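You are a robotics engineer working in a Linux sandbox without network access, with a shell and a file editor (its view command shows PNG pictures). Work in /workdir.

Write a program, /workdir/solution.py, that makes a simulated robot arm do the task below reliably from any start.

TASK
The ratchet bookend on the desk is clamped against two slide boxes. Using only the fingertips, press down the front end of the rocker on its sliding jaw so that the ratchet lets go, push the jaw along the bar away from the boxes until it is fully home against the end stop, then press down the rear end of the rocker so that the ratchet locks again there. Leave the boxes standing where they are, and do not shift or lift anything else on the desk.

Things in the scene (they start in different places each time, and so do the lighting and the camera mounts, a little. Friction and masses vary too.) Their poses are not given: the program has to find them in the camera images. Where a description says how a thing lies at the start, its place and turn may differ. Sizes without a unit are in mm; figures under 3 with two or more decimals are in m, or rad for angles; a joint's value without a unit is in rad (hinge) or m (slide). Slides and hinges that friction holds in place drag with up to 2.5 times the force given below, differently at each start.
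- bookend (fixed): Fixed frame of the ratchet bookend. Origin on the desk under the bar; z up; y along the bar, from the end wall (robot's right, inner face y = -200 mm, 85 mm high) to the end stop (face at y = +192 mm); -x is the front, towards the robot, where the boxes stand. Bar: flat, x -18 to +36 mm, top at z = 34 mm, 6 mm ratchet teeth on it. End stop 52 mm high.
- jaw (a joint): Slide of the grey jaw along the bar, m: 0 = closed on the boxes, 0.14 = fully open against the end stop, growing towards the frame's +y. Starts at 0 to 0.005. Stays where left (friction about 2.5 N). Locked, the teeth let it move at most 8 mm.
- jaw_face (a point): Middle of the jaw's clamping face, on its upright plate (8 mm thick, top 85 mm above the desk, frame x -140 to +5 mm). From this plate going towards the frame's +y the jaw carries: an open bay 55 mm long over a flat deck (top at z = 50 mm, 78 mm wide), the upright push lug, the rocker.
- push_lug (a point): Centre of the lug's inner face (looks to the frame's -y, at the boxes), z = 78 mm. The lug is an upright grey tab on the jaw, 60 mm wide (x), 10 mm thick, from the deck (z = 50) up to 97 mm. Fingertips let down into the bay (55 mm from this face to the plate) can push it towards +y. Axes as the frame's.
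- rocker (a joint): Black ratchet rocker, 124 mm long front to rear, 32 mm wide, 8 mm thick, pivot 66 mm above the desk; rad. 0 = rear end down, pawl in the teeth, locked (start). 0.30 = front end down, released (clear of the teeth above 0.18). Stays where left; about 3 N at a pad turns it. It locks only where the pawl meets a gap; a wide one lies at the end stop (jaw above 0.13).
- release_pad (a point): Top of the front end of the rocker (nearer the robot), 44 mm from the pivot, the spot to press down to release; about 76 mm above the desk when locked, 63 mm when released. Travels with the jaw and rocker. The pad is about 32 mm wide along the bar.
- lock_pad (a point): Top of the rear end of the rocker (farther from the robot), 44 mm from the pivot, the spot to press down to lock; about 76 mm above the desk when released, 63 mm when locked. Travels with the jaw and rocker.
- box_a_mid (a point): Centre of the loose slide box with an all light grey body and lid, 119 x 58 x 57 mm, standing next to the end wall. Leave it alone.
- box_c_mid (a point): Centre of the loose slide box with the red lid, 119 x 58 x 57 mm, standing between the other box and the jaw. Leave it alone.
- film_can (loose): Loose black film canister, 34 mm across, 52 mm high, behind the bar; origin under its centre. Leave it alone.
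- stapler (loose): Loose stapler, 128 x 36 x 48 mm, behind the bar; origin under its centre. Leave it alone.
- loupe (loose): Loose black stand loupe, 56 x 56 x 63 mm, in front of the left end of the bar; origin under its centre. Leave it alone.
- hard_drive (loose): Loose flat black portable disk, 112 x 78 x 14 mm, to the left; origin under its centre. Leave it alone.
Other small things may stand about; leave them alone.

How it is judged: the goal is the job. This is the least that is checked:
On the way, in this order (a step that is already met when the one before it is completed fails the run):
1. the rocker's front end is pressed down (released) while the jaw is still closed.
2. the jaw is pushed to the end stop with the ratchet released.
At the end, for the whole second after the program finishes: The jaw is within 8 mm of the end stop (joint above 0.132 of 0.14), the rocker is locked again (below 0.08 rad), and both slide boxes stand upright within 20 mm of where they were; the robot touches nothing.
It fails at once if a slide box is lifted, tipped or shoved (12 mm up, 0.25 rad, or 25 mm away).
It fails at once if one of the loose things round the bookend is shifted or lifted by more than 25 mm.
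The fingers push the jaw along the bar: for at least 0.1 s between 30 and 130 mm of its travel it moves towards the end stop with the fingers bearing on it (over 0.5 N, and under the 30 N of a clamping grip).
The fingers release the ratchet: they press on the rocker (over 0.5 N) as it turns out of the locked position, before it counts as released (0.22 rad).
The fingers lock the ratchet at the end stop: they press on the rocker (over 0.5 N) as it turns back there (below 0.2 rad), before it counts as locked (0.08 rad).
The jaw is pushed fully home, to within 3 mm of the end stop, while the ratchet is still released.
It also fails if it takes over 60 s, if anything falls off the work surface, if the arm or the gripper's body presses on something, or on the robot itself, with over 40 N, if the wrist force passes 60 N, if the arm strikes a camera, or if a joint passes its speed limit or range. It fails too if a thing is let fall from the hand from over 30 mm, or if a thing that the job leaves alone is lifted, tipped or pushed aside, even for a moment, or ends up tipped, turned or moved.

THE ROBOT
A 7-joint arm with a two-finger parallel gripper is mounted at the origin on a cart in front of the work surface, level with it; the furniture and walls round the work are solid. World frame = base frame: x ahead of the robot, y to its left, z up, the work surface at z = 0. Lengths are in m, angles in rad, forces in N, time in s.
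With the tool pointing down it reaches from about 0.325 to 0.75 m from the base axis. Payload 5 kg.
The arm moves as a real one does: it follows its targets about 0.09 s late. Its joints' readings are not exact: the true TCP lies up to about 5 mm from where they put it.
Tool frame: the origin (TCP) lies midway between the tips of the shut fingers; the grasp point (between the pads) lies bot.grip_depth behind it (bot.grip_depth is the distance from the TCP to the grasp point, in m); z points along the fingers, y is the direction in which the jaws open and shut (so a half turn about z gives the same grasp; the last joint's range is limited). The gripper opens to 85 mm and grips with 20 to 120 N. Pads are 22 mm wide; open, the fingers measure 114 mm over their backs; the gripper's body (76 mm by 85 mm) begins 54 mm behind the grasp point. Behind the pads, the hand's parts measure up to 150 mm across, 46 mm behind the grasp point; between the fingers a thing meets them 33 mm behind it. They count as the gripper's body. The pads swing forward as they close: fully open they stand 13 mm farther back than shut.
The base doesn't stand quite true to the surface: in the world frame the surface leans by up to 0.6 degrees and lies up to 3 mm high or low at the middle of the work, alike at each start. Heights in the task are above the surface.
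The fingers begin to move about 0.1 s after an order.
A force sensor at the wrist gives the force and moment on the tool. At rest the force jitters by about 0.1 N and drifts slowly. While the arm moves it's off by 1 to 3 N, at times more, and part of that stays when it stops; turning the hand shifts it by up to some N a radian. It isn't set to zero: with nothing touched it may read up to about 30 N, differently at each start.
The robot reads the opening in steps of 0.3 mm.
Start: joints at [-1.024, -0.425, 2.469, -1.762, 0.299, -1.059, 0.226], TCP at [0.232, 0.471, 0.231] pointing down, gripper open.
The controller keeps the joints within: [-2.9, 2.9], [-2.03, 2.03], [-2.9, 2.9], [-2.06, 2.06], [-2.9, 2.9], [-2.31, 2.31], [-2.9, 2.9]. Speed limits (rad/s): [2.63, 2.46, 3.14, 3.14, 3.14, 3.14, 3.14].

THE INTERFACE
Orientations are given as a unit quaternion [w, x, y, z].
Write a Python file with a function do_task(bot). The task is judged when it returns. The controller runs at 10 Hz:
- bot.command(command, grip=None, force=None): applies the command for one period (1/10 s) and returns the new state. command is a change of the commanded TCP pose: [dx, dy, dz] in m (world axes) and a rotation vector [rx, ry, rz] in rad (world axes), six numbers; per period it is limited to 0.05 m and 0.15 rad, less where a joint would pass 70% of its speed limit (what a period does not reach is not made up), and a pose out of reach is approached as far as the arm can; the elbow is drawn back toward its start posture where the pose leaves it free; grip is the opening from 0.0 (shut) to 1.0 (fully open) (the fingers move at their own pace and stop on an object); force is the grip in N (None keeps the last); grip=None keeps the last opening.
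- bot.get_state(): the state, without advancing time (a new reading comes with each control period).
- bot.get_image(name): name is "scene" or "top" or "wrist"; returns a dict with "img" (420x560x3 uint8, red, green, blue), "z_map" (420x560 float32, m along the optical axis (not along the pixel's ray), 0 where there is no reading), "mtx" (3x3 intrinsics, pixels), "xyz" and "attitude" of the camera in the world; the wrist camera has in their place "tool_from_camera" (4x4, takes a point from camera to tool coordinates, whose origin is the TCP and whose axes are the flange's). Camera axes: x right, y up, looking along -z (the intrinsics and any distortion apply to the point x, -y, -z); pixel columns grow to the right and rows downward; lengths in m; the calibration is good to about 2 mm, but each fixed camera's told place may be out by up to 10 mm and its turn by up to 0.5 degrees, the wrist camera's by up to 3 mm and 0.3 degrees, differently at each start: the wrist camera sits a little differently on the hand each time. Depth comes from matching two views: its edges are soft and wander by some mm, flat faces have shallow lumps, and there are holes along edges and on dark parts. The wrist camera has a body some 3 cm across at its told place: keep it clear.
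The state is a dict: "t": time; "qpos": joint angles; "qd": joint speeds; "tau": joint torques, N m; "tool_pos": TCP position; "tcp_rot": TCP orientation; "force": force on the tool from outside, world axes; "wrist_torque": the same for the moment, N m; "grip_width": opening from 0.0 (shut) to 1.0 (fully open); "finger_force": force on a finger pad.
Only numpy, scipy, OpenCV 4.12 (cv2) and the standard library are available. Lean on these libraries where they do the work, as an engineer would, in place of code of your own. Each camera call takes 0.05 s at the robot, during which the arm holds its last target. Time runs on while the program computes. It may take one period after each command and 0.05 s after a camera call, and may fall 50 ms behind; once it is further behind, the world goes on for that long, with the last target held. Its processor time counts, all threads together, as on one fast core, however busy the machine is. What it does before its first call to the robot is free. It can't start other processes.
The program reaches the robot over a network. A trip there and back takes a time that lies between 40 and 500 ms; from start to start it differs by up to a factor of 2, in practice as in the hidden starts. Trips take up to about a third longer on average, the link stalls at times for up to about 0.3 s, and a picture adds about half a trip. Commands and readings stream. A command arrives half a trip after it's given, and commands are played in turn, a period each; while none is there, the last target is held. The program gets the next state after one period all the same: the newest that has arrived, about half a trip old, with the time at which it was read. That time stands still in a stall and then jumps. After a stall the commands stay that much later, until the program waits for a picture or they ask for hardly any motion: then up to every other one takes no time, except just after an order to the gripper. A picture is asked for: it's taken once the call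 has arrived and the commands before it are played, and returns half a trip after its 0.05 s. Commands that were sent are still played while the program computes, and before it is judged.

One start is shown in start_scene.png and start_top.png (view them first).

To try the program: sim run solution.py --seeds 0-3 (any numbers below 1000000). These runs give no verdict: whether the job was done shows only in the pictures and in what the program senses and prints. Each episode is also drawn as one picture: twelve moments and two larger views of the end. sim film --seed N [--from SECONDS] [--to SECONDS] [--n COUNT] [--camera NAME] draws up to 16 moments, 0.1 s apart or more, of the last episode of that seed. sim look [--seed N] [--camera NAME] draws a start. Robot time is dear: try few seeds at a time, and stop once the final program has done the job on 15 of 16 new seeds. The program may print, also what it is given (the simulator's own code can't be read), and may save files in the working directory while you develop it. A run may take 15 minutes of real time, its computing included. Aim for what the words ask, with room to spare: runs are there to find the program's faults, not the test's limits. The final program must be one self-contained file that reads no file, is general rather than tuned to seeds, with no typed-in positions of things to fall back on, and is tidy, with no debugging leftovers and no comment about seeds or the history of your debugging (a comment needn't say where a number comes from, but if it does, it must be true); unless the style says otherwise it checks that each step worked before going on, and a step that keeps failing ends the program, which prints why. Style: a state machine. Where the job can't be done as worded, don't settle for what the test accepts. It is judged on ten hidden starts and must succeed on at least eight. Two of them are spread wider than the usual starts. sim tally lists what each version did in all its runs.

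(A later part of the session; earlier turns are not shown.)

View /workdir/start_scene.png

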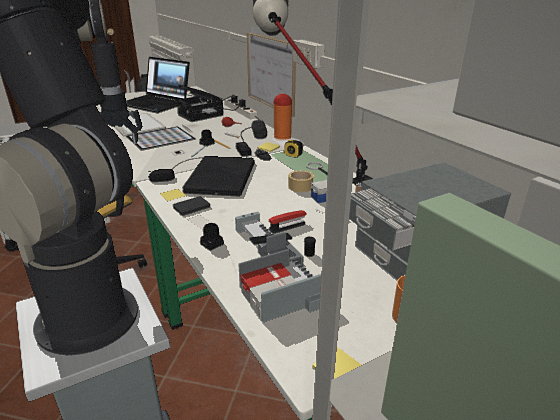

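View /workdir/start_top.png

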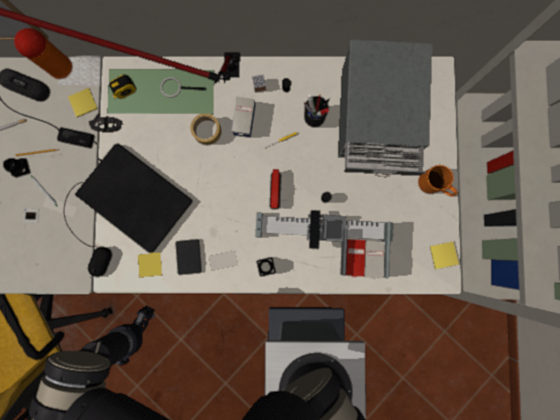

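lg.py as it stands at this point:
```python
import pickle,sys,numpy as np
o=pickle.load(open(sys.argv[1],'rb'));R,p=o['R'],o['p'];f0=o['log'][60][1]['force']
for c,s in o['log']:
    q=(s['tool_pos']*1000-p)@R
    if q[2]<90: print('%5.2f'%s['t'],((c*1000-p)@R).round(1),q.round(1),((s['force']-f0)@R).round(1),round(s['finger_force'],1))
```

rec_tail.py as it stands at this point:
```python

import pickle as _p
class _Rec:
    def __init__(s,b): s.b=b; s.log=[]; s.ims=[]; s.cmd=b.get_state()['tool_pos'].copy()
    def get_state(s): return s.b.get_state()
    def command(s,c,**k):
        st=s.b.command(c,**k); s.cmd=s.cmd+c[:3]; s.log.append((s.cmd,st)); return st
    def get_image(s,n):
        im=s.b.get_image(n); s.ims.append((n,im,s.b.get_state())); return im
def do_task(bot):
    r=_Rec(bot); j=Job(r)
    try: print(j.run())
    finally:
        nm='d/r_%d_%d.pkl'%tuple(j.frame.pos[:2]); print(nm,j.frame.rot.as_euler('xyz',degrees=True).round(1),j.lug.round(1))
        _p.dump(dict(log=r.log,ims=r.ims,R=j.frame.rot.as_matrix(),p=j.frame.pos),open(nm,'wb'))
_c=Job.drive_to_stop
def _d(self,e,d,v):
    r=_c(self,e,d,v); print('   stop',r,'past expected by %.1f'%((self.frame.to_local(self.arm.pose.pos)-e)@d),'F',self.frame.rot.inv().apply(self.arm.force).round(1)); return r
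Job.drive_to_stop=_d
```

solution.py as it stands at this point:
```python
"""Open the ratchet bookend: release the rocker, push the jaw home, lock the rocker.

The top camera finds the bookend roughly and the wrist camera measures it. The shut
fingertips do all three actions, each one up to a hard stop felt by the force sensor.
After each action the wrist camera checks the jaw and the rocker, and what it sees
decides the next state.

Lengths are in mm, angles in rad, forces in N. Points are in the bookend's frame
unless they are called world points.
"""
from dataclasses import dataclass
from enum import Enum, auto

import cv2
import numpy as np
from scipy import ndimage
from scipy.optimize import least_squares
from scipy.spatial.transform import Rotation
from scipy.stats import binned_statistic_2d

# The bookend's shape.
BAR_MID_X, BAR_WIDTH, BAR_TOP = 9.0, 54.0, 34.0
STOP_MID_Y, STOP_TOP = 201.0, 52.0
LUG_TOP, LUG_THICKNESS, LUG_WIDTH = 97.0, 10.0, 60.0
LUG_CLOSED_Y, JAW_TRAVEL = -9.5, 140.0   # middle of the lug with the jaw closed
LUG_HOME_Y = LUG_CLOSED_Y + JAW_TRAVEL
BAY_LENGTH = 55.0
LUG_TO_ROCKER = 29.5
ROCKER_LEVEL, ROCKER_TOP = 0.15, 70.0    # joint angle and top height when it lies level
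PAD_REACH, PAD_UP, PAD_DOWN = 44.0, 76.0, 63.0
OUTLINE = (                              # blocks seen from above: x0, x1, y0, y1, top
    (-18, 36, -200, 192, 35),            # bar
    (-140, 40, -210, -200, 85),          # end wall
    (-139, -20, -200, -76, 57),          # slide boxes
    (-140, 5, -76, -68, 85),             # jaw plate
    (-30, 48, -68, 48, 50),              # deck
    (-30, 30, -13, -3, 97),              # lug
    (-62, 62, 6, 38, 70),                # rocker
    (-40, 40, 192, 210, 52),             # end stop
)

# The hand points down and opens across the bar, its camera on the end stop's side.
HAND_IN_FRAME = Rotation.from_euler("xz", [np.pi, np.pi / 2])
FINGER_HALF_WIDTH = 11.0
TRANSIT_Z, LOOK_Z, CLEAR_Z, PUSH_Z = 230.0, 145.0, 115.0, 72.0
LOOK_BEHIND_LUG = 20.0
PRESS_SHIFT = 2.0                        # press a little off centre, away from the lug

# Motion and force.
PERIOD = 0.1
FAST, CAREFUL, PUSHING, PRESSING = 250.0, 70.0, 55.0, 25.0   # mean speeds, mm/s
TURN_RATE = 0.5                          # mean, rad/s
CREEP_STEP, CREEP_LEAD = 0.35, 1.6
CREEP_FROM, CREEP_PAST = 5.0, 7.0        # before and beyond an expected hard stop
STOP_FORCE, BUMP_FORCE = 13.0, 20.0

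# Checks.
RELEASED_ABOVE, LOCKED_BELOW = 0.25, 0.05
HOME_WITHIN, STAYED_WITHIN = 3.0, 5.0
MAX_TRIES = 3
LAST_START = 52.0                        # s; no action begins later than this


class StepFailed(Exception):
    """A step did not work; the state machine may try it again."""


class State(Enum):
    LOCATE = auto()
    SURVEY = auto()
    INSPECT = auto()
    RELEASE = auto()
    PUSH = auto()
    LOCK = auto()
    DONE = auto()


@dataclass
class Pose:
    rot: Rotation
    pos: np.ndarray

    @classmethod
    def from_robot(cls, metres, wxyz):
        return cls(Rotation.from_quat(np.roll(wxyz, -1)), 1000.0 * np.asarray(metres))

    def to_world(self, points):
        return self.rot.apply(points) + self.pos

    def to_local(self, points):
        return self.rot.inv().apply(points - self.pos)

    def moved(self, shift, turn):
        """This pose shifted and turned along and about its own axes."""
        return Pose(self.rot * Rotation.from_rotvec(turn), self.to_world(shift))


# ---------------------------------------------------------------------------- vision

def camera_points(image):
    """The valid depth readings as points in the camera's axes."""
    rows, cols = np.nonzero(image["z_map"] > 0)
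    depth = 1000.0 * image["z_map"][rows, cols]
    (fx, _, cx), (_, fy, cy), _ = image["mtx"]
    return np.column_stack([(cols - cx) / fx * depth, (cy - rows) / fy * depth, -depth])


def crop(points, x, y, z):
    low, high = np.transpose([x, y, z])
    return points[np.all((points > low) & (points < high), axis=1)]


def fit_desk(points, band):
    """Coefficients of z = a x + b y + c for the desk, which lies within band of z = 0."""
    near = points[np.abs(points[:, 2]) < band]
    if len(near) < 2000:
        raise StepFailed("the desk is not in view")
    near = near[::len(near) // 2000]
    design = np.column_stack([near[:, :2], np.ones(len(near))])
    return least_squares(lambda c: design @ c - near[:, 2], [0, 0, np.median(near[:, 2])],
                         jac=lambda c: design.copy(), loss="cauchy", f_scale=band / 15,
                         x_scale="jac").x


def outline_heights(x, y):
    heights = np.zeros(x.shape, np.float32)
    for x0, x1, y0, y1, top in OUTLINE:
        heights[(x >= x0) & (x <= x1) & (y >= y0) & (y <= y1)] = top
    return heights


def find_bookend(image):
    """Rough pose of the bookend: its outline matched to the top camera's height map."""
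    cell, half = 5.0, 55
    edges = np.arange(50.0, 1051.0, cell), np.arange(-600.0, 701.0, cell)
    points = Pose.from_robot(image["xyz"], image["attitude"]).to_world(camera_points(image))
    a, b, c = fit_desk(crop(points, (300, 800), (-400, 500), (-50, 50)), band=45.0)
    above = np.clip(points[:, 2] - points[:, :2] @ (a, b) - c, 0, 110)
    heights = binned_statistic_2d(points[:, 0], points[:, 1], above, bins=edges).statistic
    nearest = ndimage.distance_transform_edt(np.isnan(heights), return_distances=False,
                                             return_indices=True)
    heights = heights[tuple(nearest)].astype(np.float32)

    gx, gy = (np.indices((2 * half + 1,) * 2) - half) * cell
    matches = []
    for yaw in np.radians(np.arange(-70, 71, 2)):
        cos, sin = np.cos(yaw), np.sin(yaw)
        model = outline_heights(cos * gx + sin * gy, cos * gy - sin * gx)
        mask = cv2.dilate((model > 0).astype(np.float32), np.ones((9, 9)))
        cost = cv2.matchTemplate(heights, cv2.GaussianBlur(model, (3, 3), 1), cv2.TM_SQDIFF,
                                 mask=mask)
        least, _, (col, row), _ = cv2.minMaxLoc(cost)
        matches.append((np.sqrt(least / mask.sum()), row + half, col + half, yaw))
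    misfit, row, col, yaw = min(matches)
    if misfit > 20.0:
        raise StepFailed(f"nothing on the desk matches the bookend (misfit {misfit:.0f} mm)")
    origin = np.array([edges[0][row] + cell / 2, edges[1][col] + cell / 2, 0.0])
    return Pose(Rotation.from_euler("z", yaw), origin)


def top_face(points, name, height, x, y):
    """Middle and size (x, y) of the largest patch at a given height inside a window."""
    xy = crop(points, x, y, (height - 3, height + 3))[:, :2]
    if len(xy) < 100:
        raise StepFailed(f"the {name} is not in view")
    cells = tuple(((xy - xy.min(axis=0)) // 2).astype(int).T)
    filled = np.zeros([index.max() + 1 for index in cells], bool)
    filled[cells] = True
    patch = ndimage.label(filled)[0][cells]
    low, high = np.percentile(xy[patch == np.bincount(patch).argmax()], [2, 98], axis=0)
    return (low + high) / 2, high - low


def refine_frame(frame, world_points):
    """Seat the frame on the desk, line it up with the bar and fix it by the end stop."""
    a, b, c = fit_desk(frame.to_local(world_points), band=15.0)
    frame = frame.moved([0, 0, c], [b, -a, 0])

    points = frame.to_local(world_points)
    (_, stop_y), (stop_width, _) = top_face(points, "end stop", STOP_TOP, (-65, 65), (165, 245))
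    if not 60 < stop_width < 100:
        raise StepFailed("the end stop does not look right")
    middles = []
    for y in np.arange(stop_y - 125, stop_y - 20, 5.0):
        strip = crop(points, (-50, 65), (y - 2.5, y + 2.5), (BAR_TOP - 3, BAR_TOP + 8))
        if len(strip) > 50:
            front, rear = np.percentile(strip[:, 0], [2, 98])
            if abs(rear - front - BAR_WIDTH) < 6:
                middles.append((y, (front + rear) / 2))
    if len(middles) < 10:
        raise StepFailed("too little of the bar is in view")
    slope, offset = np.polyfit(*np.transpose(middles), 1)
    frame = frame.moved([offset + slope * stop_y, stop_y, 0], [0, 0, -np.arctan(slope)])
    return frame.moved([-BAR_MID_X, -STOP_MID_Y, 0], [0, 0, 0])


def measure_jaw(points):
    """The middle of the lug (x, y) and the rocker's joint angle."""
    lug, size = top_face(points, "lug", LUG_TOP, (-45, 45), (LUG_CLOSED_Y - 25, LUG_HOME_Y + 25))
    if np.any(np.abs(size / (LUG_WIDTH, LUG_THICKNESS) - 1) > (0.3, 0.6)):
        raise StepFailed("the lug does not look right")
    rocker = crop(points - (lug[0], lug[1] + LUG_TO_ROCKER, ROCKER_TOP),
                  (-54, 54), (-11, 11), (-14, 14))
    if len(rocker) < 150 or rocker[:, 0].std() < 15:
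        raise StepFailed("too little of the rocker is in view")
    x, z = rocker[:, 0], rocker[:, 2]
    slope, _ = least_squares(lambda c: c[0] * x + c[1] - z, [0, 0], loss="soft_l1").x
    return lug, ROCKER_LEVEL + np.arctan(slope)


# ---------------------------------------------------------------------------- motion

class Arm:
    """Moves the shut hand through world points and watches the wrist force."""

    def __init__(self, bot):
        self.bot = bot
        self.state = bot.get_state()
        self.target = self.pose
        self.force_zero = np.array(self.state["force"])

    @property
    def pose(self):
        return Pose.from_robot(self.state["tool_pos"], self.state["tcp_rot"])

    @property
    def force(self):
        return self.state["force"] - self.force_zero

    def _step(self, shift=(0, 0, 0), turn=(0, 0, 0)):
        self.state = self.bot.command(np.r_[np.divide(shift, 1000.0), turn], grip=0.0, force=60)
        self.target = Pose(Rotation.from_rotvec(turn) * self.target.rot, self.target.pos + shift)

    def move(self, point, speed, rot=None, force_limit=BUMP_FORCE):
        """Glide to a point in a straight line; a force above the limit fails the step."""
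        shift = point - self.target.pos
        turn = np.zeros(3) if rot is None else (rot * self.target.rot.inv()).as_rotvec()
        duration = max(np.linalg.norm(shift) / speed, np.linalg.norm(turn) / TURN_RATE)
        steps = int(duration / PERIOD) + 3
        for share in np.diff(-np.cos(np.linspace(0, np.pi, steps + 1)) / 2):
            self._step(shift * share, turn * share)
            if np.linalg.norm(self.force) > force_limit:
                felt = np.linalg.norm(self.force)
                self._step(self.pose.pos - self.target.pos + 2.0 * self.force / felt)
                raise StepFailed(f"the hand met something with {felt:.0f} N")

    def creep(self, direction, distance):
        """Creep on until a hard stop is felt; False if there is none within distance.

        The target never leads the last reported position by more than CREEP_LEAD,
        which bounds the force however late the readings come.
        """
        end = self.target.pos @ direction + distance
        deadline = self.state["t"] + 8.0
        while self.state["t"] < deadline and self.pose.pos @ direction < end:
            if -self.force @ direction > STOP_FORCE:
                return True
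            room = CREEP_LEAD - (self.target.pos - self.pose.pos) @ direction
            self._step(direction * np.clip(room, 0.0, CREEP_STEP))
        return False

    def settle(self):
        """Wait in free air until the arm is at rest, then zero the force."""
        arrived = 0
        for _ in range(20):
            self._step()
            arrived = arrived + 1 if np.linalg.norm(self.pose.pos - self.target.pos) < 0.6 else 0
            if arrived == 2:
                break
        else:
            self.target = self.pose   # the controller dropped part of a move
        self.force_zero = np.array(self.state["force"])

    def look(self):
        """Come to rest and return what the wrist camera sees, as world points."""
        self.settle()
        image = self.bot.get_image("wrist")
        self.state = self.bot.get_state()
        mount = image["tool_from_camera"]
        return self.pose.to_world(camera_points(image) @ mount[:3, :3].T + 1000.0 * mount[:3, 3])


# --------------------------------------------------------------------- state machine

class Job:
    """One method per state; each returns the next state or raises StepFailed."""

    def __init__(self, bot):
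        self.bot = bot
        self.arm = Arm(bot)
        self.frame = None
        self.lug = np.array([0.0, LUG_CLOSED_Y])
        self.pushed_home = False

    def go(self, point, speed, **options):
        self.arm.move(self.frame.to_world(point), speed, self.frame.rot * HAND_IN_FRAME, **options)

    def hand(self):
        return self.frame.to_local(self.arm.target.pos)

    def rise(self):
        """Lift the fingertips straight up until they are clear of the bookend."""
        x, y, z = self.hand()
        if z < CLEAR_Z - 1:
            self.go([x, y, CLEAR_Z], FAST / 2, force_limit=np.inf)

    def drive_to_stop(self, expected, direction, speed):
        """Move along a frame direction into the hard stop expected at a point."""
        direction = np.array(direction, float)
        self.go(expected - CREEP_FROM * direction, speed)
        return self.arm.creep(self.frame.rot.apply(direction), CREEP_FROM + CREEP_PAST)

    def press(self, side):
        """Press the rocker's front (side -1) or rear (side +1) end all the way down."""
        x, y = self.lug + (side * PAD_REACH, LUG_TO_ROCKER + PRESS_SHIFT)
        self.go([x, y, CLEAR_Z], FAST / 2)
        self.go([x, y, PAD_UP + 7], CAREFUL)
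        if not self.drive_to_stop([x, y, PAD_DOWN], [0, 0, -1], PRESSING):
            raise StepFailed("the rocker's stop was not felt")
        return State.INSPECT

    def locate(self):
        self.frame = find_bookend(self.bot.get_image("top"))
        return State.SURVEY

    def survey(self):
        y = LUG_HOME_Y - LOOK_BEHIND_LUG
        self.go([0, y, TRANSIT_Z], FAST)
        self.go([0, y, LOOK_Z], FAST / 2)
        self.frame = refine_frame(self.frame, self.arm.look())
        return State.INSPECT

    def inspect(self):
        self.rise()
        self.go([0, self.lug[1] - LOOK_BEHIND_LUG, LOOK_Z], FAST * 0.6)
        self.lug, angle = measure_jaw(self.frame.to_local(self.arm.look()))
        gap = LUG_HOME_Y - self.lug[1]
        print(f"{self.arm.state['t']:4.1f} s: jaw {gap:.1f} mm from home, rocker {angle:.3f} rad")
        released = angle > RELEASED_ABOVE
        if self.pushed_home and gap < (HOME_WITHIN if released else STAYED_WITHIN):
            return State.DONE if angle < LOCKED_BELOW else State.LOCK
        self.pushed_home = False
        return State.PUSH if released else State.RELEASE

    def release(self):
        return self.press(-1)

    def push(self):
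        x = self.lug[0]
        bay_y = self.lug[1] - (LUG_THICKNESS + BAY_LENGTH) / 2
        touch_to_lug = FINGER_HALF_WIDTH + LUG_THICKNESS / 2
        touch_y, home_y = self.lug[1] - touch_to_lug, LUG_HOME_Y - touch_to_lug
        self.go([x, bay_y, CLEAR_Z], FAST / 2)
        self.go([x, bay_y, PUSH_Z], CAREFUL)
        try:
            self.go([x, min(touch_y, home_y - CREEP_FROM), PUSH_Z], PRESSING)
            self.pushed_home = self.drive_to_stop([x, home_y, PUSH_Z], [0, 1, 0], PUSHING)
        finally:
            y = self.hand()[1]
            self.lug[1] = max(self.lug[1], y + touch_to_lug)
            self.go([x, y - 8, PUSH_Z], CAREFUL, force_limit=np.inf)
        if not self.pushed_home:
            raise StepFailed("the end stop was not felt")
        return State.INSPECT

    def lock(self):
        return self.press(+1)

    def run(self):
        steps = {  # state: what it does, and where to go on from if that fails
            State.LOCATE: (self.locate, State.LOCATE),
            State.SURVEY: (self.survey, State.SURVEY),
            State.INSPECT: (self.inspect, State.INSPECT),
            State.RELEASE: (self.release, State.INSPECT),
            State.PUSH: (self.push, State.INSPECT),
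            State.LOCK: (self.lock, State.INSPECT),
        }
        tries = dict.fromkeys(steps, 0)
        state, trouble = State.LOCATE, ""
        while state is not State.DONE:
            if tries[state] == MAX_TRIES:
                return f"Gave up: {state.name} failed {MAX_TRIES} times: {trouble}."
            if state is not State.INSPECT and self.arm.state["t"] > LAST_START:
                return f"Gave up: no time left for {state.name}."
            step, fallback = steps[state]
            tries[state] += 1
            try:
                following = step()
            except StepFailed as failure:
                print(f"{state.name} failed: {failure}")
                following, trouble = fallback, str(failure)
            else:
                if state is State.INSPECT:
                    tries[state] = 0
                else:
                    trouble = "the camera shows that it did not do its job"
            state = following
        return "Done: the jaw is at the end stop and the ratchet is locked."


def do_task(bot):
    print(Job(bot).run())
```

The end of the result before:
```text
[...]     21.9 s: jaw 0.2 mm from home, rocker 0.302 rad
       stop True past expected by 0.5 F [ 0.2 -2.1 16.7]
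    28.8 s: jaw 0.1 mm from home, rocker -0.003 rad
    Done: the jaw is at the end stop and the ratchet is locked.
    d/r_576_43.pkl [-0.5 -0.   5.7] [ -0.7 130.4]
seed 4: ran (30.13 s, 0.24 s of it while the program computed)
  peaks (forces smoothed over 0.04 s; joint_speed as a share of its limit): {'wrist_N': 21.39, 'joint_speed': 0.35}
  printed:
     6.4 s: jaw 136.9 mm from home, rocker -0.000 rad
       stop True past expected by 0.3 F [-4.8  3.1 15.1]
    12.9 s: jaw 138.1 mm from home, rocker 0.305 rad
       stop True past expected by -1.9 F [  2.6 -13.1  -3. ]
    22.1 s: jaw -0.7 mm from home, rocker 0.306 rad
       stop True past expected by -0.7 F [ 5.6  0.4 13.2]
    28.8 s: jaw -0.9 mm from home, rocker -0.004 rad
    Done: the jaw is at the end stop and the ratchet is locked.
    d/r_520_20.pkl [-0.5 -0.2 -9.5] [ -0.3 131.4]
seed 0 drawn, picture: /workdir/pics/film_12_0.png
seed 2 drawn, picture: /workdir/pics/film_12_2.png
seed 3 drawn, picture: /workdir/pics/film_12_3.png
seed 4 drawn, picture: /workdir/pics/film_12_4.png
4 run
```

```bash
cd /workdir; cat > lg.py <<'E'
import pickle,sys,numpy as np
np.set_printoptions(suppress=True,precision=2,floatmode='fixed')
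o=pickle.load(open(sys.argv[1],'rb'));R,p=o['R'],o['p'];f0=o['log'][45][1]['force']
for c,s in o['log']:
    q=(s['tool_pos']*1000-p)@R
    if float(sys.argv[2])<s['t']<float(sys.argv[3]): print('%5.2f'%s['t'],((c*1000-p)@R),q,((s['force']-f0)@R).round(1))
E
python3 lg.py d/r_548_-11.pkl 10.5 12.2; echo; python3 lg.py d/r_548_-11.pkl 16.3 19; echo;python3 lg.py d/r_560_50.pkl 2.5 6.3
```

```text
10.60 [ -2.12 -26.13 143.51] [-21.93  -2.17 128.79] [0.20 0.90 0.10]
10.70 [  0.00 -28.68 145.00] [-12.82 -14.89 135.32] [1.10 1.50 0.20]
10.80 [  0.00 -28.68 145.00] [ -5.58 -25.73 140.52] [0.30 0.10 0.80]
10.90 [  0.00 -28.68 145.00] [ -1.86 -31.92 142.99] [ 0.70 -0.10  0.80]
11.00 [  0.00 -28.68 145.00] [ -1.17 -31.95 143.63] [0.40 0.30 0.10]
11.10 [  0.00 -28.68 145.00] [ -0.35 -29.30 144.46] [0.00 0.90 0.30]
11.20 [  0.00 -28.68 145.00] [  0.41 -27.44 145.35] [0.50 1.00 0.60]
11.30 [  0.00 -28.68 145.00] [  0.55 -27.14 145.60] [0.20 0.60 0.40]
11.39 [  0.00 -28.68 145.00] [  0.54 -27.16 145.58] [0.10 0.50 0.30]
11.50 [  0.00 -28.68 145.00] [  0.47 -27.26 145.48] [0.10 0.40 0.40]
11.60 [  0.00 -28.68 145.00] [  0.27 -27.67 145.27] [0.20 0.60 0.20]
11.70 [  0.00 -28.68 145.00] [  0.10 -28.13 145.10] [0.30 0.60 0.20]
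11.80 [  0.00 -28.68 145.00] [  0.00 -28.38 145.03] [0.20 0.90 0.40]
12.07 [  0.15 -29.91 142.14] [ -0.03 -28.65 145.10] [0.40 0.50 0.20]
12.17 [  0.53 -33.12 134.64] [  0.02 -29.20 144.40] [0.50 1.10 0.10]

16.37 [ 1.54 93.76 72.00] [ 0.96 84.09 72.36] [-3.40 -5.80 -3.40]
16.47 [ 1.54 98.43 72.00] [ 0.98 89.85 72.38] [-5.00 -6.10 -1.20]
16.57 [  1.54 102.35  72.00] [ 1.01 94.96 72.37] [-4.90 -5.90  1.30]
16.67 [  1.54 105.44  72.00] [ 0.97 99.26 72.33] [-4.60 -5.30  2.00]
16.77 [  1.54 107.69  72.00] [  0.95 102.76  72.32] [-4.40 -5.50  4.10]
16.79 [  1.54 109.05  72.00] [  0.95 103.53  72.33] [-4.10 -5.50  4.00]
16.96 [  1.54 109.50  72.00] [  0.87 106.94  72.30] [-1.90 -4.80  4.60]
17.07 [  1.54 109.50  72.00] [  0.86 107.15  72.32] [-1.90 -4.50  3.80]
17.17 [  1.54 109.50  72.00] [  0.85 107.56  72.32] [-2.60 -5.20  3.90]
17.27 [  1.54 109.50  72.00] [  0.89 108.09  72.33] [-2.00 -5.10  3.20]
17.37 [  1.54 109.69  72.00] [  0.86 108.16  72.33] [-2.30 -4.80  3.40]
17.47 [  1.54 109.76  72.00] [  0.83 108.18  72.30] [-2.10 -5.30  4.60]
17.56 [  1.54 109.78  72.00] [  0.80 108.25  72.24] [ 0.10 -5.10  5.50]
17.66 [  1.54 109.85  72.00] [  0.79 108.34  72.20] [ 0.00 -5.20  5.10]
17.77 [  1.54 109.94  72.00] [  0.80 108.53  72.19] [-0.40 -5.20  5.20]
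17.87 [  1.54 110.13  72.00] [  0.82 108.83  72.19] [-0.10 -5.00  4.50]
17.97 [  1.54 110.43  72.00] [  0.81 108.98  72.19] [-0.40 -5.30  2.70]
18.07 [  1.54 110.58  72.00] [  0.81 109.13  72.19] [-0.70 -5.20  4.40]
18.17 [  1.54 110.73  72.00] [  0.81 109.20  72.19] [-0.80 -5.20  4.60]
18.27 [  1.54 110.80  72.00] [  0.80 109.32  72.19] [-1.20 -5.00  4.60]
18.37 [  1.54 110.92  72.00] [  0.83 109.45  72.19] [-0.90 -5.20  4.60]
18.47 [  1.54 111.05  72.00] [  0.81 109.53  72.19] [-1.20 -5.00  4.80]
18.57 [  1.54 111.13  72.00] [  0.83 109.69  72.19] [-1.20 -5.00  4.20]
18.67 [  1.54 111.29  72.00] [  0.81 109.79  72.19] [-1.20 -4.90  4.30]
18.77 [  1.54 111.39  72.00] [  0.83 109.89  72.20] [-1.20 -5.20  4.20]
18.87 [  1.54 111.49  72.00] [  0.80 110.00  72.18] [-1.40 -5.00  4.30]
18.96 [  1.54 111.60  72.00] [  0.82 110.08  72.20] [-1.50 -4.90  4.30]
18.97 [  1.54 111.68  72.00] [  0.79 110.09  72.20] [-1.50 -4.80  4.10]

 2.58 [  7.45 103.92 218.95] [  7.04 102.09 228.00] [1.10 0.00 0.90]
 2.68 [  7.50 104.02 207.64] [  8.47 105.04 225.05] [1.30 0.30 1.10]
 2.78 [  7.55 104.14 193.77] [  8.60 106.24 216.34] [2.10 0.00 0.30]
 2.88 [  7.60 104.28 179.01] [  8.19 106.36 202.69] [ 1.20 -0.40  1.20]
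 2.98 [  7.66 104.40 165.14] [  7.69 105.95 187.07] [ 1.20 -0.30  1.10]
 3.08 [  7.70 104.50 153.83] [  7.33 105.49 171.91] [1.90 0.60 1.10]
 3.18 [  7.73 104.56 146.45] [  7.03 105.18 158.67] [ 1.10 -0.10  0.20]
 3.28 [  7.74 104.59 143.89] [  6.90 104.77 148.91] [1.20 0.00 0.40]
 3.38 [  7.74 104.59 143.89] [  6.95 104.29 143.90] [1.10 0.00 0.20]
 3.48 [  7.74 104.59 143.89] [  7.29 104.65 143.23] [1.20 0.50 0.70]
 3.58 [  7.74 104.59 143.89] [  7.87 104.48 144.45] [ 1.20 -0.00  0.90]
 3.68 [  7.74 104.59 143.89] [  8.30 104.57 145.24] [1.30 0.20 0.70]
 3.78 [  7.74 104.59 143.89] [  8.29 104.95 145.18] [ 1.10 -0.10  0.70]
 3.88 [  7.74 104.59 143.89] [  8.17 104.99 144.70] [1.30 0.00 0.70]
 3.98 [  7.74 104.59 143.89] [  7.98 104.76 144.15] [1.20 0.20 0.90]
 4.08 [  7.74 104.59 143.89] [  7.96 104.63 143.92] [1.10 0.20 0.80]
 4.35 [  7.58 101.87 143.91] [  7.85 104.55 144.03] [1.30 0.10 0.90]
 4.45 [  7.12  93.94 143.98] [  7.75 104.31 144.04] [1.50 0.70 0.60]
 4.55 [  6.40  81.45 144.08] [  7.61 100.12 144.13] [1.90 1.20 0.60]
 4.65 [  5.48  65.39 144.22] [  6.99  89.69 144.09] [1.80 0.70 0.60]
 4.75 [  4.42  47.08 144.37] [  5.69  73.09 144.08] [ 0.80 -0.50  1.40]
 4.85 [  3.32  28.00 144.52] [  4.57  55.02 144.49] [ 1.30 -0.40  0.50]
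 4.95 [  2.26   9.69 144.68] [  3.68  36.57 145.02] [1.70 0.40 0.90]
 5.05 [  1.34  -6.36 144.81] [  2.49  17.39 145.31] [ 1.10 -0.10  0.60]
 5.15 [  0.61 -18.86 144.91] [  1.16  -0.76 145.34] [0.00 0.00 0.00]
 5.25 [  0.16 -26.78 144.98] [  0.05 -15.88 145.28] [ 0.80 -1.40  1.00]
 5.35 [  0.00 -29.50 145.00] [ -0.55 -25.90 145.07] [ 1.50 -0.10  1.40]
 5.44 [  0.00 -29.50 145.00] [ -0.64 -30.19 144.84] [ 1.00 -0.20  1.10]
 5.54 [  0.00 -29.50 145.00] [ -0.42 -30.30 144.68] [ 1.30 -0.10  0.80]
 5.65 [  0.00 -29.50 145.00] [  0.07 -28.91 145.01] [1.10 0.40 1.00]
 5.75 [  0.00 -29.50 145.00] [  0.44 -28.36 145.38] [1.40 0.10 0.80]
 5.85 [  0.00 -29.50 145.00] [  0.39 -28.57 145.42] [1.40 0.10 0.80]
 5.95 [  0.00 -29.50 145.00] [  0.21 -29.11 145.31] [ 1.50 -0.00  0.80]
 6.05 [  0.00 -29.50 145.00] [  0.06 -29.43 145.14] [1.20 0.10 0.90]
```

```bash
cd /workdir; python3 - <<'E'
s=open('solution.py').read()
a=s.index('        """Creep on until');b=s.index('    def settle')
s=s[:a]+'''        """Creep on until a hard stop is felt; False if there is none within distance.

        The target waits while no new readings come, so that a stalled link does not
        queue up motion into the stop.
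        """
        end = self.target.pos @ direction + distance
        last_reading = None
        while -self.force @ direction < STOP_FORCE:
            if self.target.pos @ direction > end:
                return False
            fresh = self.state["t"] != last_reading
            last_reading = self.state["t"]
            self._step(direction * (CREEP_SPEED * PERIOD if fresh else 0.0))
        return True

'''+s[b:]
s=s.replace("CREEP_STEP, CREEP_LEAD = 0.35, 1.6","CREEP_SPEED = 3.5                        # mm/s")
s=s.replace("CREEP_FROM, CREEP_PAST = 5.0, 7.0 ","CREEP_FROM, CREEP_PAST = 5.0, 9.0 ")
open('solution.py','w').write(s)
E
cat solution.py rec_tail.py > dev.py; sim run dev.py --seeds 0,2,5,6
```

```bash
cd /workdir; cat > t2.py <<'E'
# offline: vision margins on recorded pictures
from solution import *
import pickle,glob
rng=np.random.default_rng(0)
for f in sorted(glob.glob('d/r_*')):
    o=pickle.load(open(f,'rb'));top=o['ims'][0][1];c=find_bookend(top)
    _,im,s=o['ims'][1];M=im['tool_from_camera']
    W=Pose.from_robot(s['tool_pos'],s['tcp_rot']).to_world(camera_points(im)@M[:3,:3].T+1000*M[:3,3])
    ref=refine_frame(c,W);E=[];bad=[]
    for k in range(30):
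        p=ref.moved([*rng.uniform(-25,25,2),0],[0,0,rng.uniform(-.05,.05)]);p=Pose(Rotation.from_euler('z',p.rot.as_euler('xyz')[2]),p.pos*[1,1,0])
        try: E.append(np.abs(ref.to_local(refine_frame(p,W).pos)))
        except StepFailed as e: bad.append(str(e))
    print(f,'coarse err',ref.to_local(c.to_world([0,200,0])).round(0)-[0,200,0],'max',np.max(E,0).round(1),len(bad),set(bad))
E
python3 t2.py
```

```text
seed 0: ran (34.66 s, 0.26 s of it while the program computed)
  peaks (forces smoothed over 0.04 s; joint_speed as a share of its limit): {'wrist_N': 21.95, 'joint_speed': 0.41}
  printed:
     6.2 s: jaw 135.6 mm from home, rocker -0.000 rad
       stop True past expected by 2.7 F [-5.6  3.2 15.5]
    14.7 s: jaw 135.7 mm from home, rocker 0.305 rad
       stop True past expected by 0.1 F [ -3.  -13.   -0.3]
    25.7 s: jaw -0.5 mm from home, rocker 0.305 rad
       stop True past expected by 2.2 F [ 4.3 -2.1 14.3]
    33.3 s: jaw -0.6 mm from home, rocker -0.005 rad
    Done: the jaw is at the end stop and the ratchet is locked.
    d/r_560_50.pkl [-0.5  0.2 17.3] [  0.2 131.1]
seed 2: ran (30.04 s, 0.25 s of it while the program computed)
  peaks (forces smoothed over 0.04 s; joint_speed as a share of its limit): {'wrist_N': 22.81, 'joint_speed': 0.39}
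  printed:
     5.5 s: jaw 139.2 mm from home, rocker -0.000 rad
       stop True past expected by -0.6 F [-6.9  1.9 14.8]
    12.0 s: jaw 139.5 mm from home, rocker 0.303 rad
       stop True past expected by 0.2 F [ -1.9 -13.3   2.3]
    22.1 s: jaw 0.1 mm from home, rocker 0.301 rad
       stop True past expected by -0.3 F [ 1.5 -1.8 14.7]
    28.7 s: jaw 0.4 mm from home, rocker -0.004 rad
    Done: the jaw is at the end stop and the ratchet is locked.
    d/r_548_-11.pkl [-0.4 -0.3  8.8] [-1.000e-01  1.301e+02]
seed 5: ran (30.74 s, 0.26 s of it while the program computed)
  peaks (forces smoothed over 0.04 s; joint_speed as a share of its limit): {'wrist_N': 21.79, 'joint_speed': 0.36}
  printed:
     6.8 s: jaw 135.0 mm from home, rocker -0.002 rad
       stop True past expected by 0.3 F [-6.1  0.5 15.9]
    13.6 s: jaw 134.9 mm from home, rocker 0.304 rad
       stop True past expected by -3.4 F [ -2.4 -13.8   2.1]
    22.4 s: jaw -0.5 mm from home, rocker 0.303 rad
       stop True past expected by 0.2 F [ 2.5 -3.  16. ]
    29.4 s: jaw -0.4 mm from home, rocker -0.005 rad
    Done: the jaw is at the end stop and the ratchet is locked.
    d/r_562_-5.pkl [ -0.3  -0.4 -20.2] [  0.2 130.9]
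seed 6: ran (34.28 s, 0.25 s of it while the program computed)
  peaks (forces smoothed over 0.04 s; joint_speed as a share of its limit): {'wrist_N': 26.87, 'joint_speed': 0.68}
  printed:
     7.6 s: jaw 138.3 mm from home, rocker -0.000 rad
       stop True past expected by 3.7 F [-5.7  3.4 14.4]
    15.7 s: jaw 138.2 mm from home, rocker 0.304 rad
       stop True past expected by -1.5 F [ -1.9 -14.   -8.4]
    25.5 s: jaw -0.7 mm from home, rocker 0.305 rad
       stop True past expected by 3.5 F [ 2.  -2.2 14.9]
    33.0 s: jaw -0.7 mm from home, rocker -0.004 rad
    Done: the jaw is at the end stop and the ratchet is locked.
    d/r_522_-65.pkl [-0.6 -0.   9.1] [1.000e-01 1.312e+02]
seed 0 drawn, picture: /workdir/pics/film_16_0.png
seed 2 drawn, picture: /workdir/pics/film_16_2.png
seed 5 drawn, picture: /workdir/pics/film_16_5.png
seed 6 drawn, picture: /workdir/pics/film_16_6.png
4 run
```

```text
d/r_520_20.pkl coarse err [-7.  1.  2.] max [0.4 0.3 0. ] 0 set()
d/r_522_-65.pkl coarse err [-5. -7. -2.] max [0.8 0.5 0. ] 0 set()
d/r_548_-11.pkl coarse err [11. -2.  2.] max [0.3 0.3 0. ] 0 set()
d/r_560_50.pkl coarse err [10. -5. -0.] max [1.4 0.3 0. ] 0 set()
d/r_561_50.pkl coarse err [10. -5. -0.] max [0.5 0.4 0. ] 0 set()
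d/r_562_-5.pkl coarse err [ 2. -3.  1.] max [0.8 0.2 0. ] 0 set()
d/r_576_43.pkl coarse err [ -2. -11.   1.] max [0.3 0.3 0. ] 0 set()
d/r_583_148.pkl coarse err [7. 8. 0.] max [2.2 0.4 0. ] 7 {'too little of the bar is in view'}
```

```bash
cd /workdir; python3 - <<'E'
s=open('solution.py').read()
def rep(a,b):
    global s
    assert s.count(a)==1,a
    s=s.replace(a,b)
rep('''    (_, stop_y), (stop_width, _) = top_face(points, "end stop", STOP_TOP, (-65, 65), (165, 245))
    if not 60 < stop_width < 100:''','''    (stop_x, stop_y), size = top_face(points, "end stop", STOP_TOP, (-75, 75), (160, 245))
    if not 60 < size[0] < 100:''')
rep('''        strip = crop(points, (-50, 65), (y - 2.5, y + 2.5), (BAR_TOP - 3, BAR_TOP + 8))''','''        strip = crop(points, (stop_x - 35, stop_x + 50), (y - 2.5, y + 2.5),
                     (BAR_TOP - 3, BAR_TOP + 8))''')
rep("CREEP_FROM, CREEP_PAST = 5.0, 9.0 ","CREEP_FROM, CREEP_PAST = 6.5, 9.0 ")
open('solution.py','w').write(s)
E
python3 t2.py; python3 - <<'E'
import pickle,glob,numpy as np
np.set_printoptions(suppress=True,precision=2,linewidth=200)
for f in sorted(glob.glob('d/r_*')):
    o=pickle.load(open(f,'rb'));q=np.array([s['qpos'] for c,s in o['log']]);v=abs(np.array([s['qd'] for c,s in o['log']]))
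    print(f,q.min(0),q.max(0),v.max(0),o['log'][v.max(1).argmax()][1]['t'])
E
```

View /workdir/pics/film_16_6.png

```text
d/r_520_20.pkl coarse err [-7.  1.  2.] max [0.4 0.3 0. ] 0 set()
d/r_522_-65.pkl coarse err [-5. -7. -2.] max [0.1 0.5 0. ] 0 set()
d/r_548_-11.pkl coarse err [11. -2.  2.] max [0.2 0.3 0. ] 0 set()
d/r_560_50.pkl coarse err [10. -5. -0.] max [0.2 0.2 0. ] 0 set()
d/r_561_50.pkl coarse err [10. -5. -0.] max [0.3 0.4 0. ] 0 set()
d/r_562_-5.pkl coarse err [ 2. -3.  1.] max [0.4 0.2 0. ] 0 set()
d/r_576_43.pkl coarse err [ -2. -11.   1.] max [0.3 0.2 0. ] 0 set()
d/r_583_148.pkl coarse err [6. 8. 0.] max [0.3 0.2 0. ] 0 set()
d/r_520_20.pkl [-2.32 -0.88  2.45 -2.03  0.2  -1.08 -1.32] [-1.02 -0.27  2.71 -1.5   0.5  -0.57  0.23] [0.91 0.43 0.26 0.51 0.14 0.36 0.96] 1.775
d/r_522_-65.pkl [-2.51 -0.77  2.43 -2.06  0.05 -1.06 -1.8 ] [-1.02 -0.08  2.72 -1.76  0.51 -0.56  0.23] [1.73 0.6  1.54 0.49 0.37 0.4  1.35] 1.75
d/r_548_-11.pkl [-2.44 -0.83  2.47 -1.97  0.17 -1.09 -1.7 ] [-1.02 -0.23  2.71 -1.62  0.49 -0.6   0.23] [0.96 0.39 0.24 0.47 0.19 0.36 1.21] 1.7667
d/r_560_50.pkl [-2.35 -0.85  2.47 -1.91  0.2  -1.1  -1.72] [-1.02 -0.29  2.71 -1.57  0.47 -0.64  0.23] [0.93 0.32 0.21 0.49 0.17 0.36 1.29] 1.6833
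d/r_561_50.pkl [-2.35 -0.84  2.47 -1.91  0.2  -1.1  -1.72] [-1.02 -0.29  2.72 -1.57  0.47 -0.63  0.23] [0.92 0.38 0.21 0.5  0.17 0.36 1.28] 1.675
d/r_562_-5.pkl [-2.41 -0.99  2.45 -1.89  0.24 -1.18 -1.17] [-1.02 -0.31  2.72 -1.24  0.46 -0.66  0.23] [0.95 0.45 0.19 0.6  0.12 0.33 0.82] 1.8917
d/r_576_43.pkl [-2.38 -0.92  2.47 -1.87  0.22 -1.14 -1.53] [-1.02 -0.31  2.72 -1.39  0.46 -0.67  0.23] [0.95 0.4  0.18 0.45 0.13 0.35 1.16] 1.6583
d/r_583_148.pkl [-2.24 -0.95  2.47 -1.78  0.24 -1.17 -1.62] [-1.02 -0.39  2.73 -1.35  0.44 -0.71  0.23] [0.84 0.39 0.22 0.49 0.1  0.35 1.22] 1.4667
```

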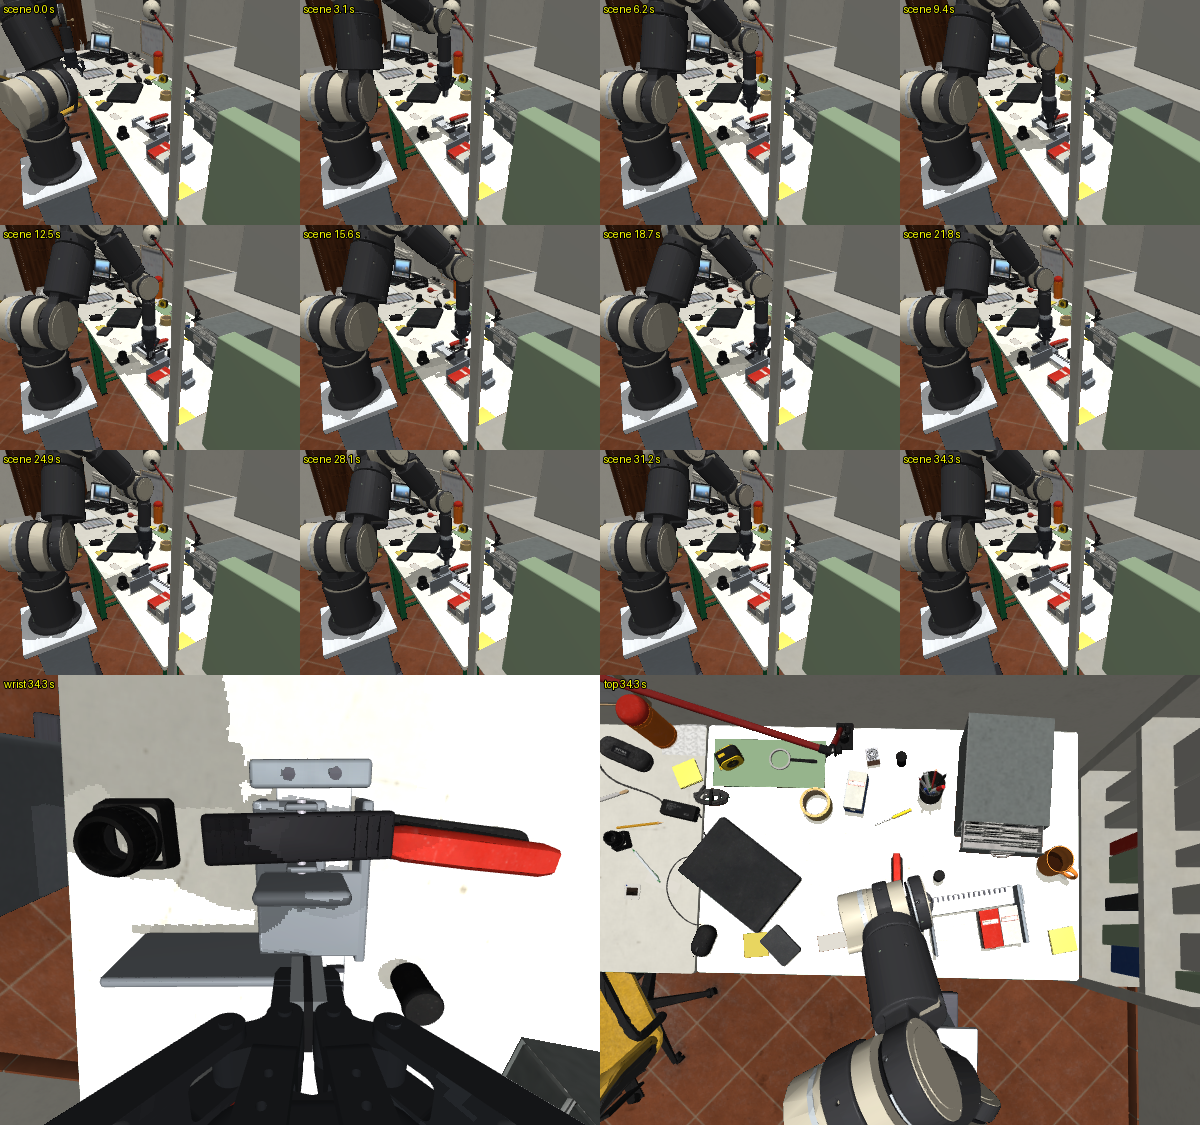

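```bash
cd /workdir; python3 - <<'E'
import pickle,glob,numpy as np
np.set_printoptions(suppress=True,precision=3,linewidth=200)
D=[]
for f in sorted(glob.glob('d/r_*')):
    o=pickle.load(open(f,'rb'))
    d=np.array([[np.hypot(*s['tool_pos'][:2]),s['tool_pos'][2],s['qpos'][3],s['t']] for c,s in o['log']]);D.append(d)
    w=d[d[:,3]>4];print(f,d[d[:,2].argmin()],w[w[:,2].argmin()],w[:,0].max())
D=np.vstack(D);A=lambda r,z:np.stack([r*r,r,z*z,z,r*0+1],-1)
c=np.linalg.lstsq(A(D[:,0],D[:,1]),np.cos(D[:,2]),rcond=None)[0];print(c,np.std(A(D[:,0],D[:,1])@c-np.cos(D[:,2])))
r=np.arange(.2,.9,.001)
for z in(.063,.115,.145,.19,.23,.3,.35): v=A(r,r*0+z)@c;print(z,r[v>np.cos(2.06)][0],r[v<np.cos(.3)][-1])
E
```

```text
d/r_520_20.pkl [ 0.483  0.066 -2.027  9.208] [ 0.483  0.066 -2.027  9.208] 0.617473400936777
d/r_522_-65.pkl [ 0.451  0.232 -2.061  1.75 ] [ 0.479  0.086 -2.047  9.217] 0.5516632796458008
d/r_548_-11.pkl [ 0.502  0.067 -1.967  8.2  ] [ 0.502  0.067 -1.967  8.2  ] 0.5896520099741253
d/r_560_50.pkl [ 0.516  0.069 -1.907  9.108] [ 0.516  0.069 -1.907  9.108] 0.5983878751205327
d/r_561_50.pkl [ 0.515  0.066 -1.907  8.792] [ 0.515  0.066 -1.907  8.792] 0.59822708935112
d/r_562_-5.pkl [ 0.495  0.232 -1.885  1.483] [ 0.531  0.064 -1.857 10.683] 0.67409953646501
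d/r_576_43.pkl [ 0.499  0.232 -1.871  1.358] [ 0.536  0.065 -1.837  9.475] 0.6407161523541517
d/r_583_148.pkl [ 0.521  0.232 -1.78   1.092] [ 0.554  0.065 -1.759  9.958] 0.6503601056106546
[ 2.755  0.812  3.181 -0.279 -1.483] 0.0063345319972142825
0.063 0.47900000000000026 0.8050000000000006
0.115 0.47400000000000025 0.8030000000000006
0.145 0.46900000000000025 0.7990000000000006
0.19 0.45900000000000024 0.7930000000000006
0.23 0.44600000000000023 0.7840000000000005
0.3 0.4150000000000002 0.7650000000000006
0.35 0.3860000000000002 0.7470000000000006
```

```bash
cd /workdir; python3 - <<'E'
s=open('solution.py').read()
def rep(a,b):
    global s
    assert s.count(a)==1,a
    s=s.replace(a,b)
rep('''FINGER_HALF_WIDTH = 11.0
''','''FINGER_HALF_WIDTH = 11.0
# Near the base the elbow runs out of range unless the wrist leans outward.
UPRIGHT_RADIUS, WRIST_TO_TIP, MAX_LEAN = 505.0, 330.0, 0.25
''')
rep('''    def move(self, point, speed, rot=None, force_limit=BUMP_FORCE):
        """Glide to a point in a straight line; a force above the limit fails the step."""
        shift = point - self.target.pos
        turn = np.zeros(3) if rot is None else (rot * self.target.rot.inv()).as_rotvec()
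''','''    def move(self, point, rot, speed, bow=(0, 0, 0), force_limit=BUMP_FORCE):
        """Glide to a pose along a line whose middle is displaced by bow.

        A force above the limit backs the hand off and fails the step.
        """
        start, shift = self.target.pos, point - self.target.pos
        turn = (rot * self.target.rot.inv()).as_rotvec()
''')
rep('''        for share in np.diff(-np.cos(np.linspace(0, np.pi, steps + 1)) / 2):
            self._step(shift * share, turn * share)
            if np.linalg.norm(self.force) > force_limit:
                felt = np.linalg.norm(self.force)
''','''        progress = (1 - np.cos(np.linspace(0, np.pi, steps + 1))) / 2
        for before, now in zip(progress, progress[1:]):
            waypoint = start + now * shift + np.multiply(bow, 4 * now * (1 - now))
            self._step(waypoint - self.target.pos, turn * (now - before))
            felt = np.linalg.norm(self.force)
            if felt > force_limit:
''')
rep('''        self.frame = None
''','''        self.frame = None
        self.lean = 0.0
''')
rep('''        self.arm.move(self.frame.to_world(point), speed, self.frame.rot * HAND_IN_FRAME, **options)
''','''        rot = self.frame.rot * Rotation.from_euler("y", self.lean) * HAND_IN_FRAME
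        self.arm.move(self.frame.to_world(point), rot, speed, **options)
''')
rep('''"top"))
        return''','''"top"))
        near_points = self.frame.to_world([[-PAD_REACH, LUG_CLOSED_Y + LUG_TO_ROCKER, 0],
                                           [0, LUG_CLOSED_Y - BAY_LENGTH, 0], [0, LUG_HOME_Y, 0]])
        shortfall = UPRIGHT_RADIUS - np.linalg.norm(near_points[:, :2], axis=1).min()
        self.lean = np.clip(shortfall / WRIST_TO_TIP, 0.0, MAX_LEAN)
        return''')
rep('''        self.go([0, y, TRANSIT_Z], FAST)
''','''        ends = np.array([self.arm.target.pos, self.frame.to_world([0, y, 0])]) * (1, 1, 0)
        middle = ends.mean(axis=0)
        round_the_base = middle * (np.linalg.norm(ends, axis=1).mean() / np.linalg.norm(middle) - 1)
        self.go([0, y, TRANSIT_Z], FAST, bow=round_the_base)
''')
open('solution.py','w').write(s)
t=open('rec_tail.py').read()
t=t.replace("j.lug.round(1))","'lean %.2f'%j.lean,'q1,q4 min',np.min([s['qpos'] for c,s in r.log],0)[[0,3]].round(2))")
open('rec_tail.py','w').write(t)
E
cat solution.py rec_tail.py > dev.py; (cat dev.py; echo "UPRIGHT_RADIUS=600.") > dev_lean.py; sim run dev_lean.py --seeds 5,6;  sim run dev.py --seeds 6
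```

```text
seed 5: ran (31.43 s, 0.24 s of it while the program computed)
  peaks (forces smoothed over 0.04 s; joint_speed as a share of its limit): {'wrist_N': 19.6, 'joint_speed': 0.37}
  printed:
     6.7 s: jaw 134.4 mm from home, rocker 0.000 rad
       stop True past expected by -1.2 F [-5.3  2.6 14.7]
    13.4 s: jaw 134.9 mm from home, rocker 0.304 rad
       stop True past expected by -3.0 F [  5.1 -15.3   5.1]
    22.5 s: jaw -0.7 mm from home, rocker 0.305 rad
       stop True past expected by 0.6 F [-3.2  2.2 15.8]
    30.1 s: jaw -0.7 mm from home, rocker -0.002 rad
    Done: the jaw is at the end stop and the ratchet is locked.
    d/r_563_-6.pkl [ -0.5  -0.4 -20. ] lean 0.23 q1,q4 min [-2.59 -1.76]
seed 6: ran (34.59 s, 0.25 s of it while the program computed)
  peaks (forces smoothed over 0.04 s; joint_speed as a share of its limit): {'wrist_N': 21.33, 'joint_speed': 0.38}
  printed:
     7.0 s: jaw 138.2 mm from home, rocker -0.002 rad
       stop True past expected by 1.8 F [-5.3  1.6 16.3]
    14.6 s: jaw 138.0 mm from home, rocker 0.304 rad
       stop True past expected by -1.3 F [  2.  -15.3   7.1]
    25.3 s: jaw -0.8 mm from home, rocker 0.303 rad
       stop True past expected by 3.6 F [ 4.6  0.2 13.1]
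    33.3 s: jaw -0.7 mm from home, rocker -0.006 rad
    Done: the jaw is at the end stop and the ratchet is locked.
    d/r_525_-65.pkl [-0.6 -0.   9.5] lean 0.25 q1,q4 min [-2.59 -1.76]
seed 5 drawn, picture: /workdir/pics/film_18_5.png
seed 6 drawn, picture: /workdir/pics/film_18_6.png
2 run
seed 6: ran (34.28 s, 0.25 s of it while the program computed)
  peaks (forces smoothed over 0.04 s; joint_speed as a share of its limit): {'wrist_N': 25.53, 'joint_speed': 0.34}
  printed:
     6.9 s: jaw 138.0 mm from home, rocker 0.001 rad
       stop True past expected by 3.1 F [-6.5  1.  16.3]
    15.2 s: jaw 138.2 mm from home, rocker 0.304 rad
       stop True past expected by -1.4 F [  0.8 -15.1  -7. ]
    25.0 s: jaw -0.7 mm from home, rocker 0.305 rad
       stop True past expected by 3.8 F [ 3.1  0.3 14.9]
    33.0 s: jaw -0.7 mm from home, rocker -0.004 rad
    Done: the jaw is at the end stop and the ratchet is locked.
    d/r_524_-65.pkl [-0.6  0.   9.5] lean 0.08 q1,q4 min [-2.53 -1.95]
seed 6 drawn, picture: /workdir/pics/film_19_6.png
1 run
```

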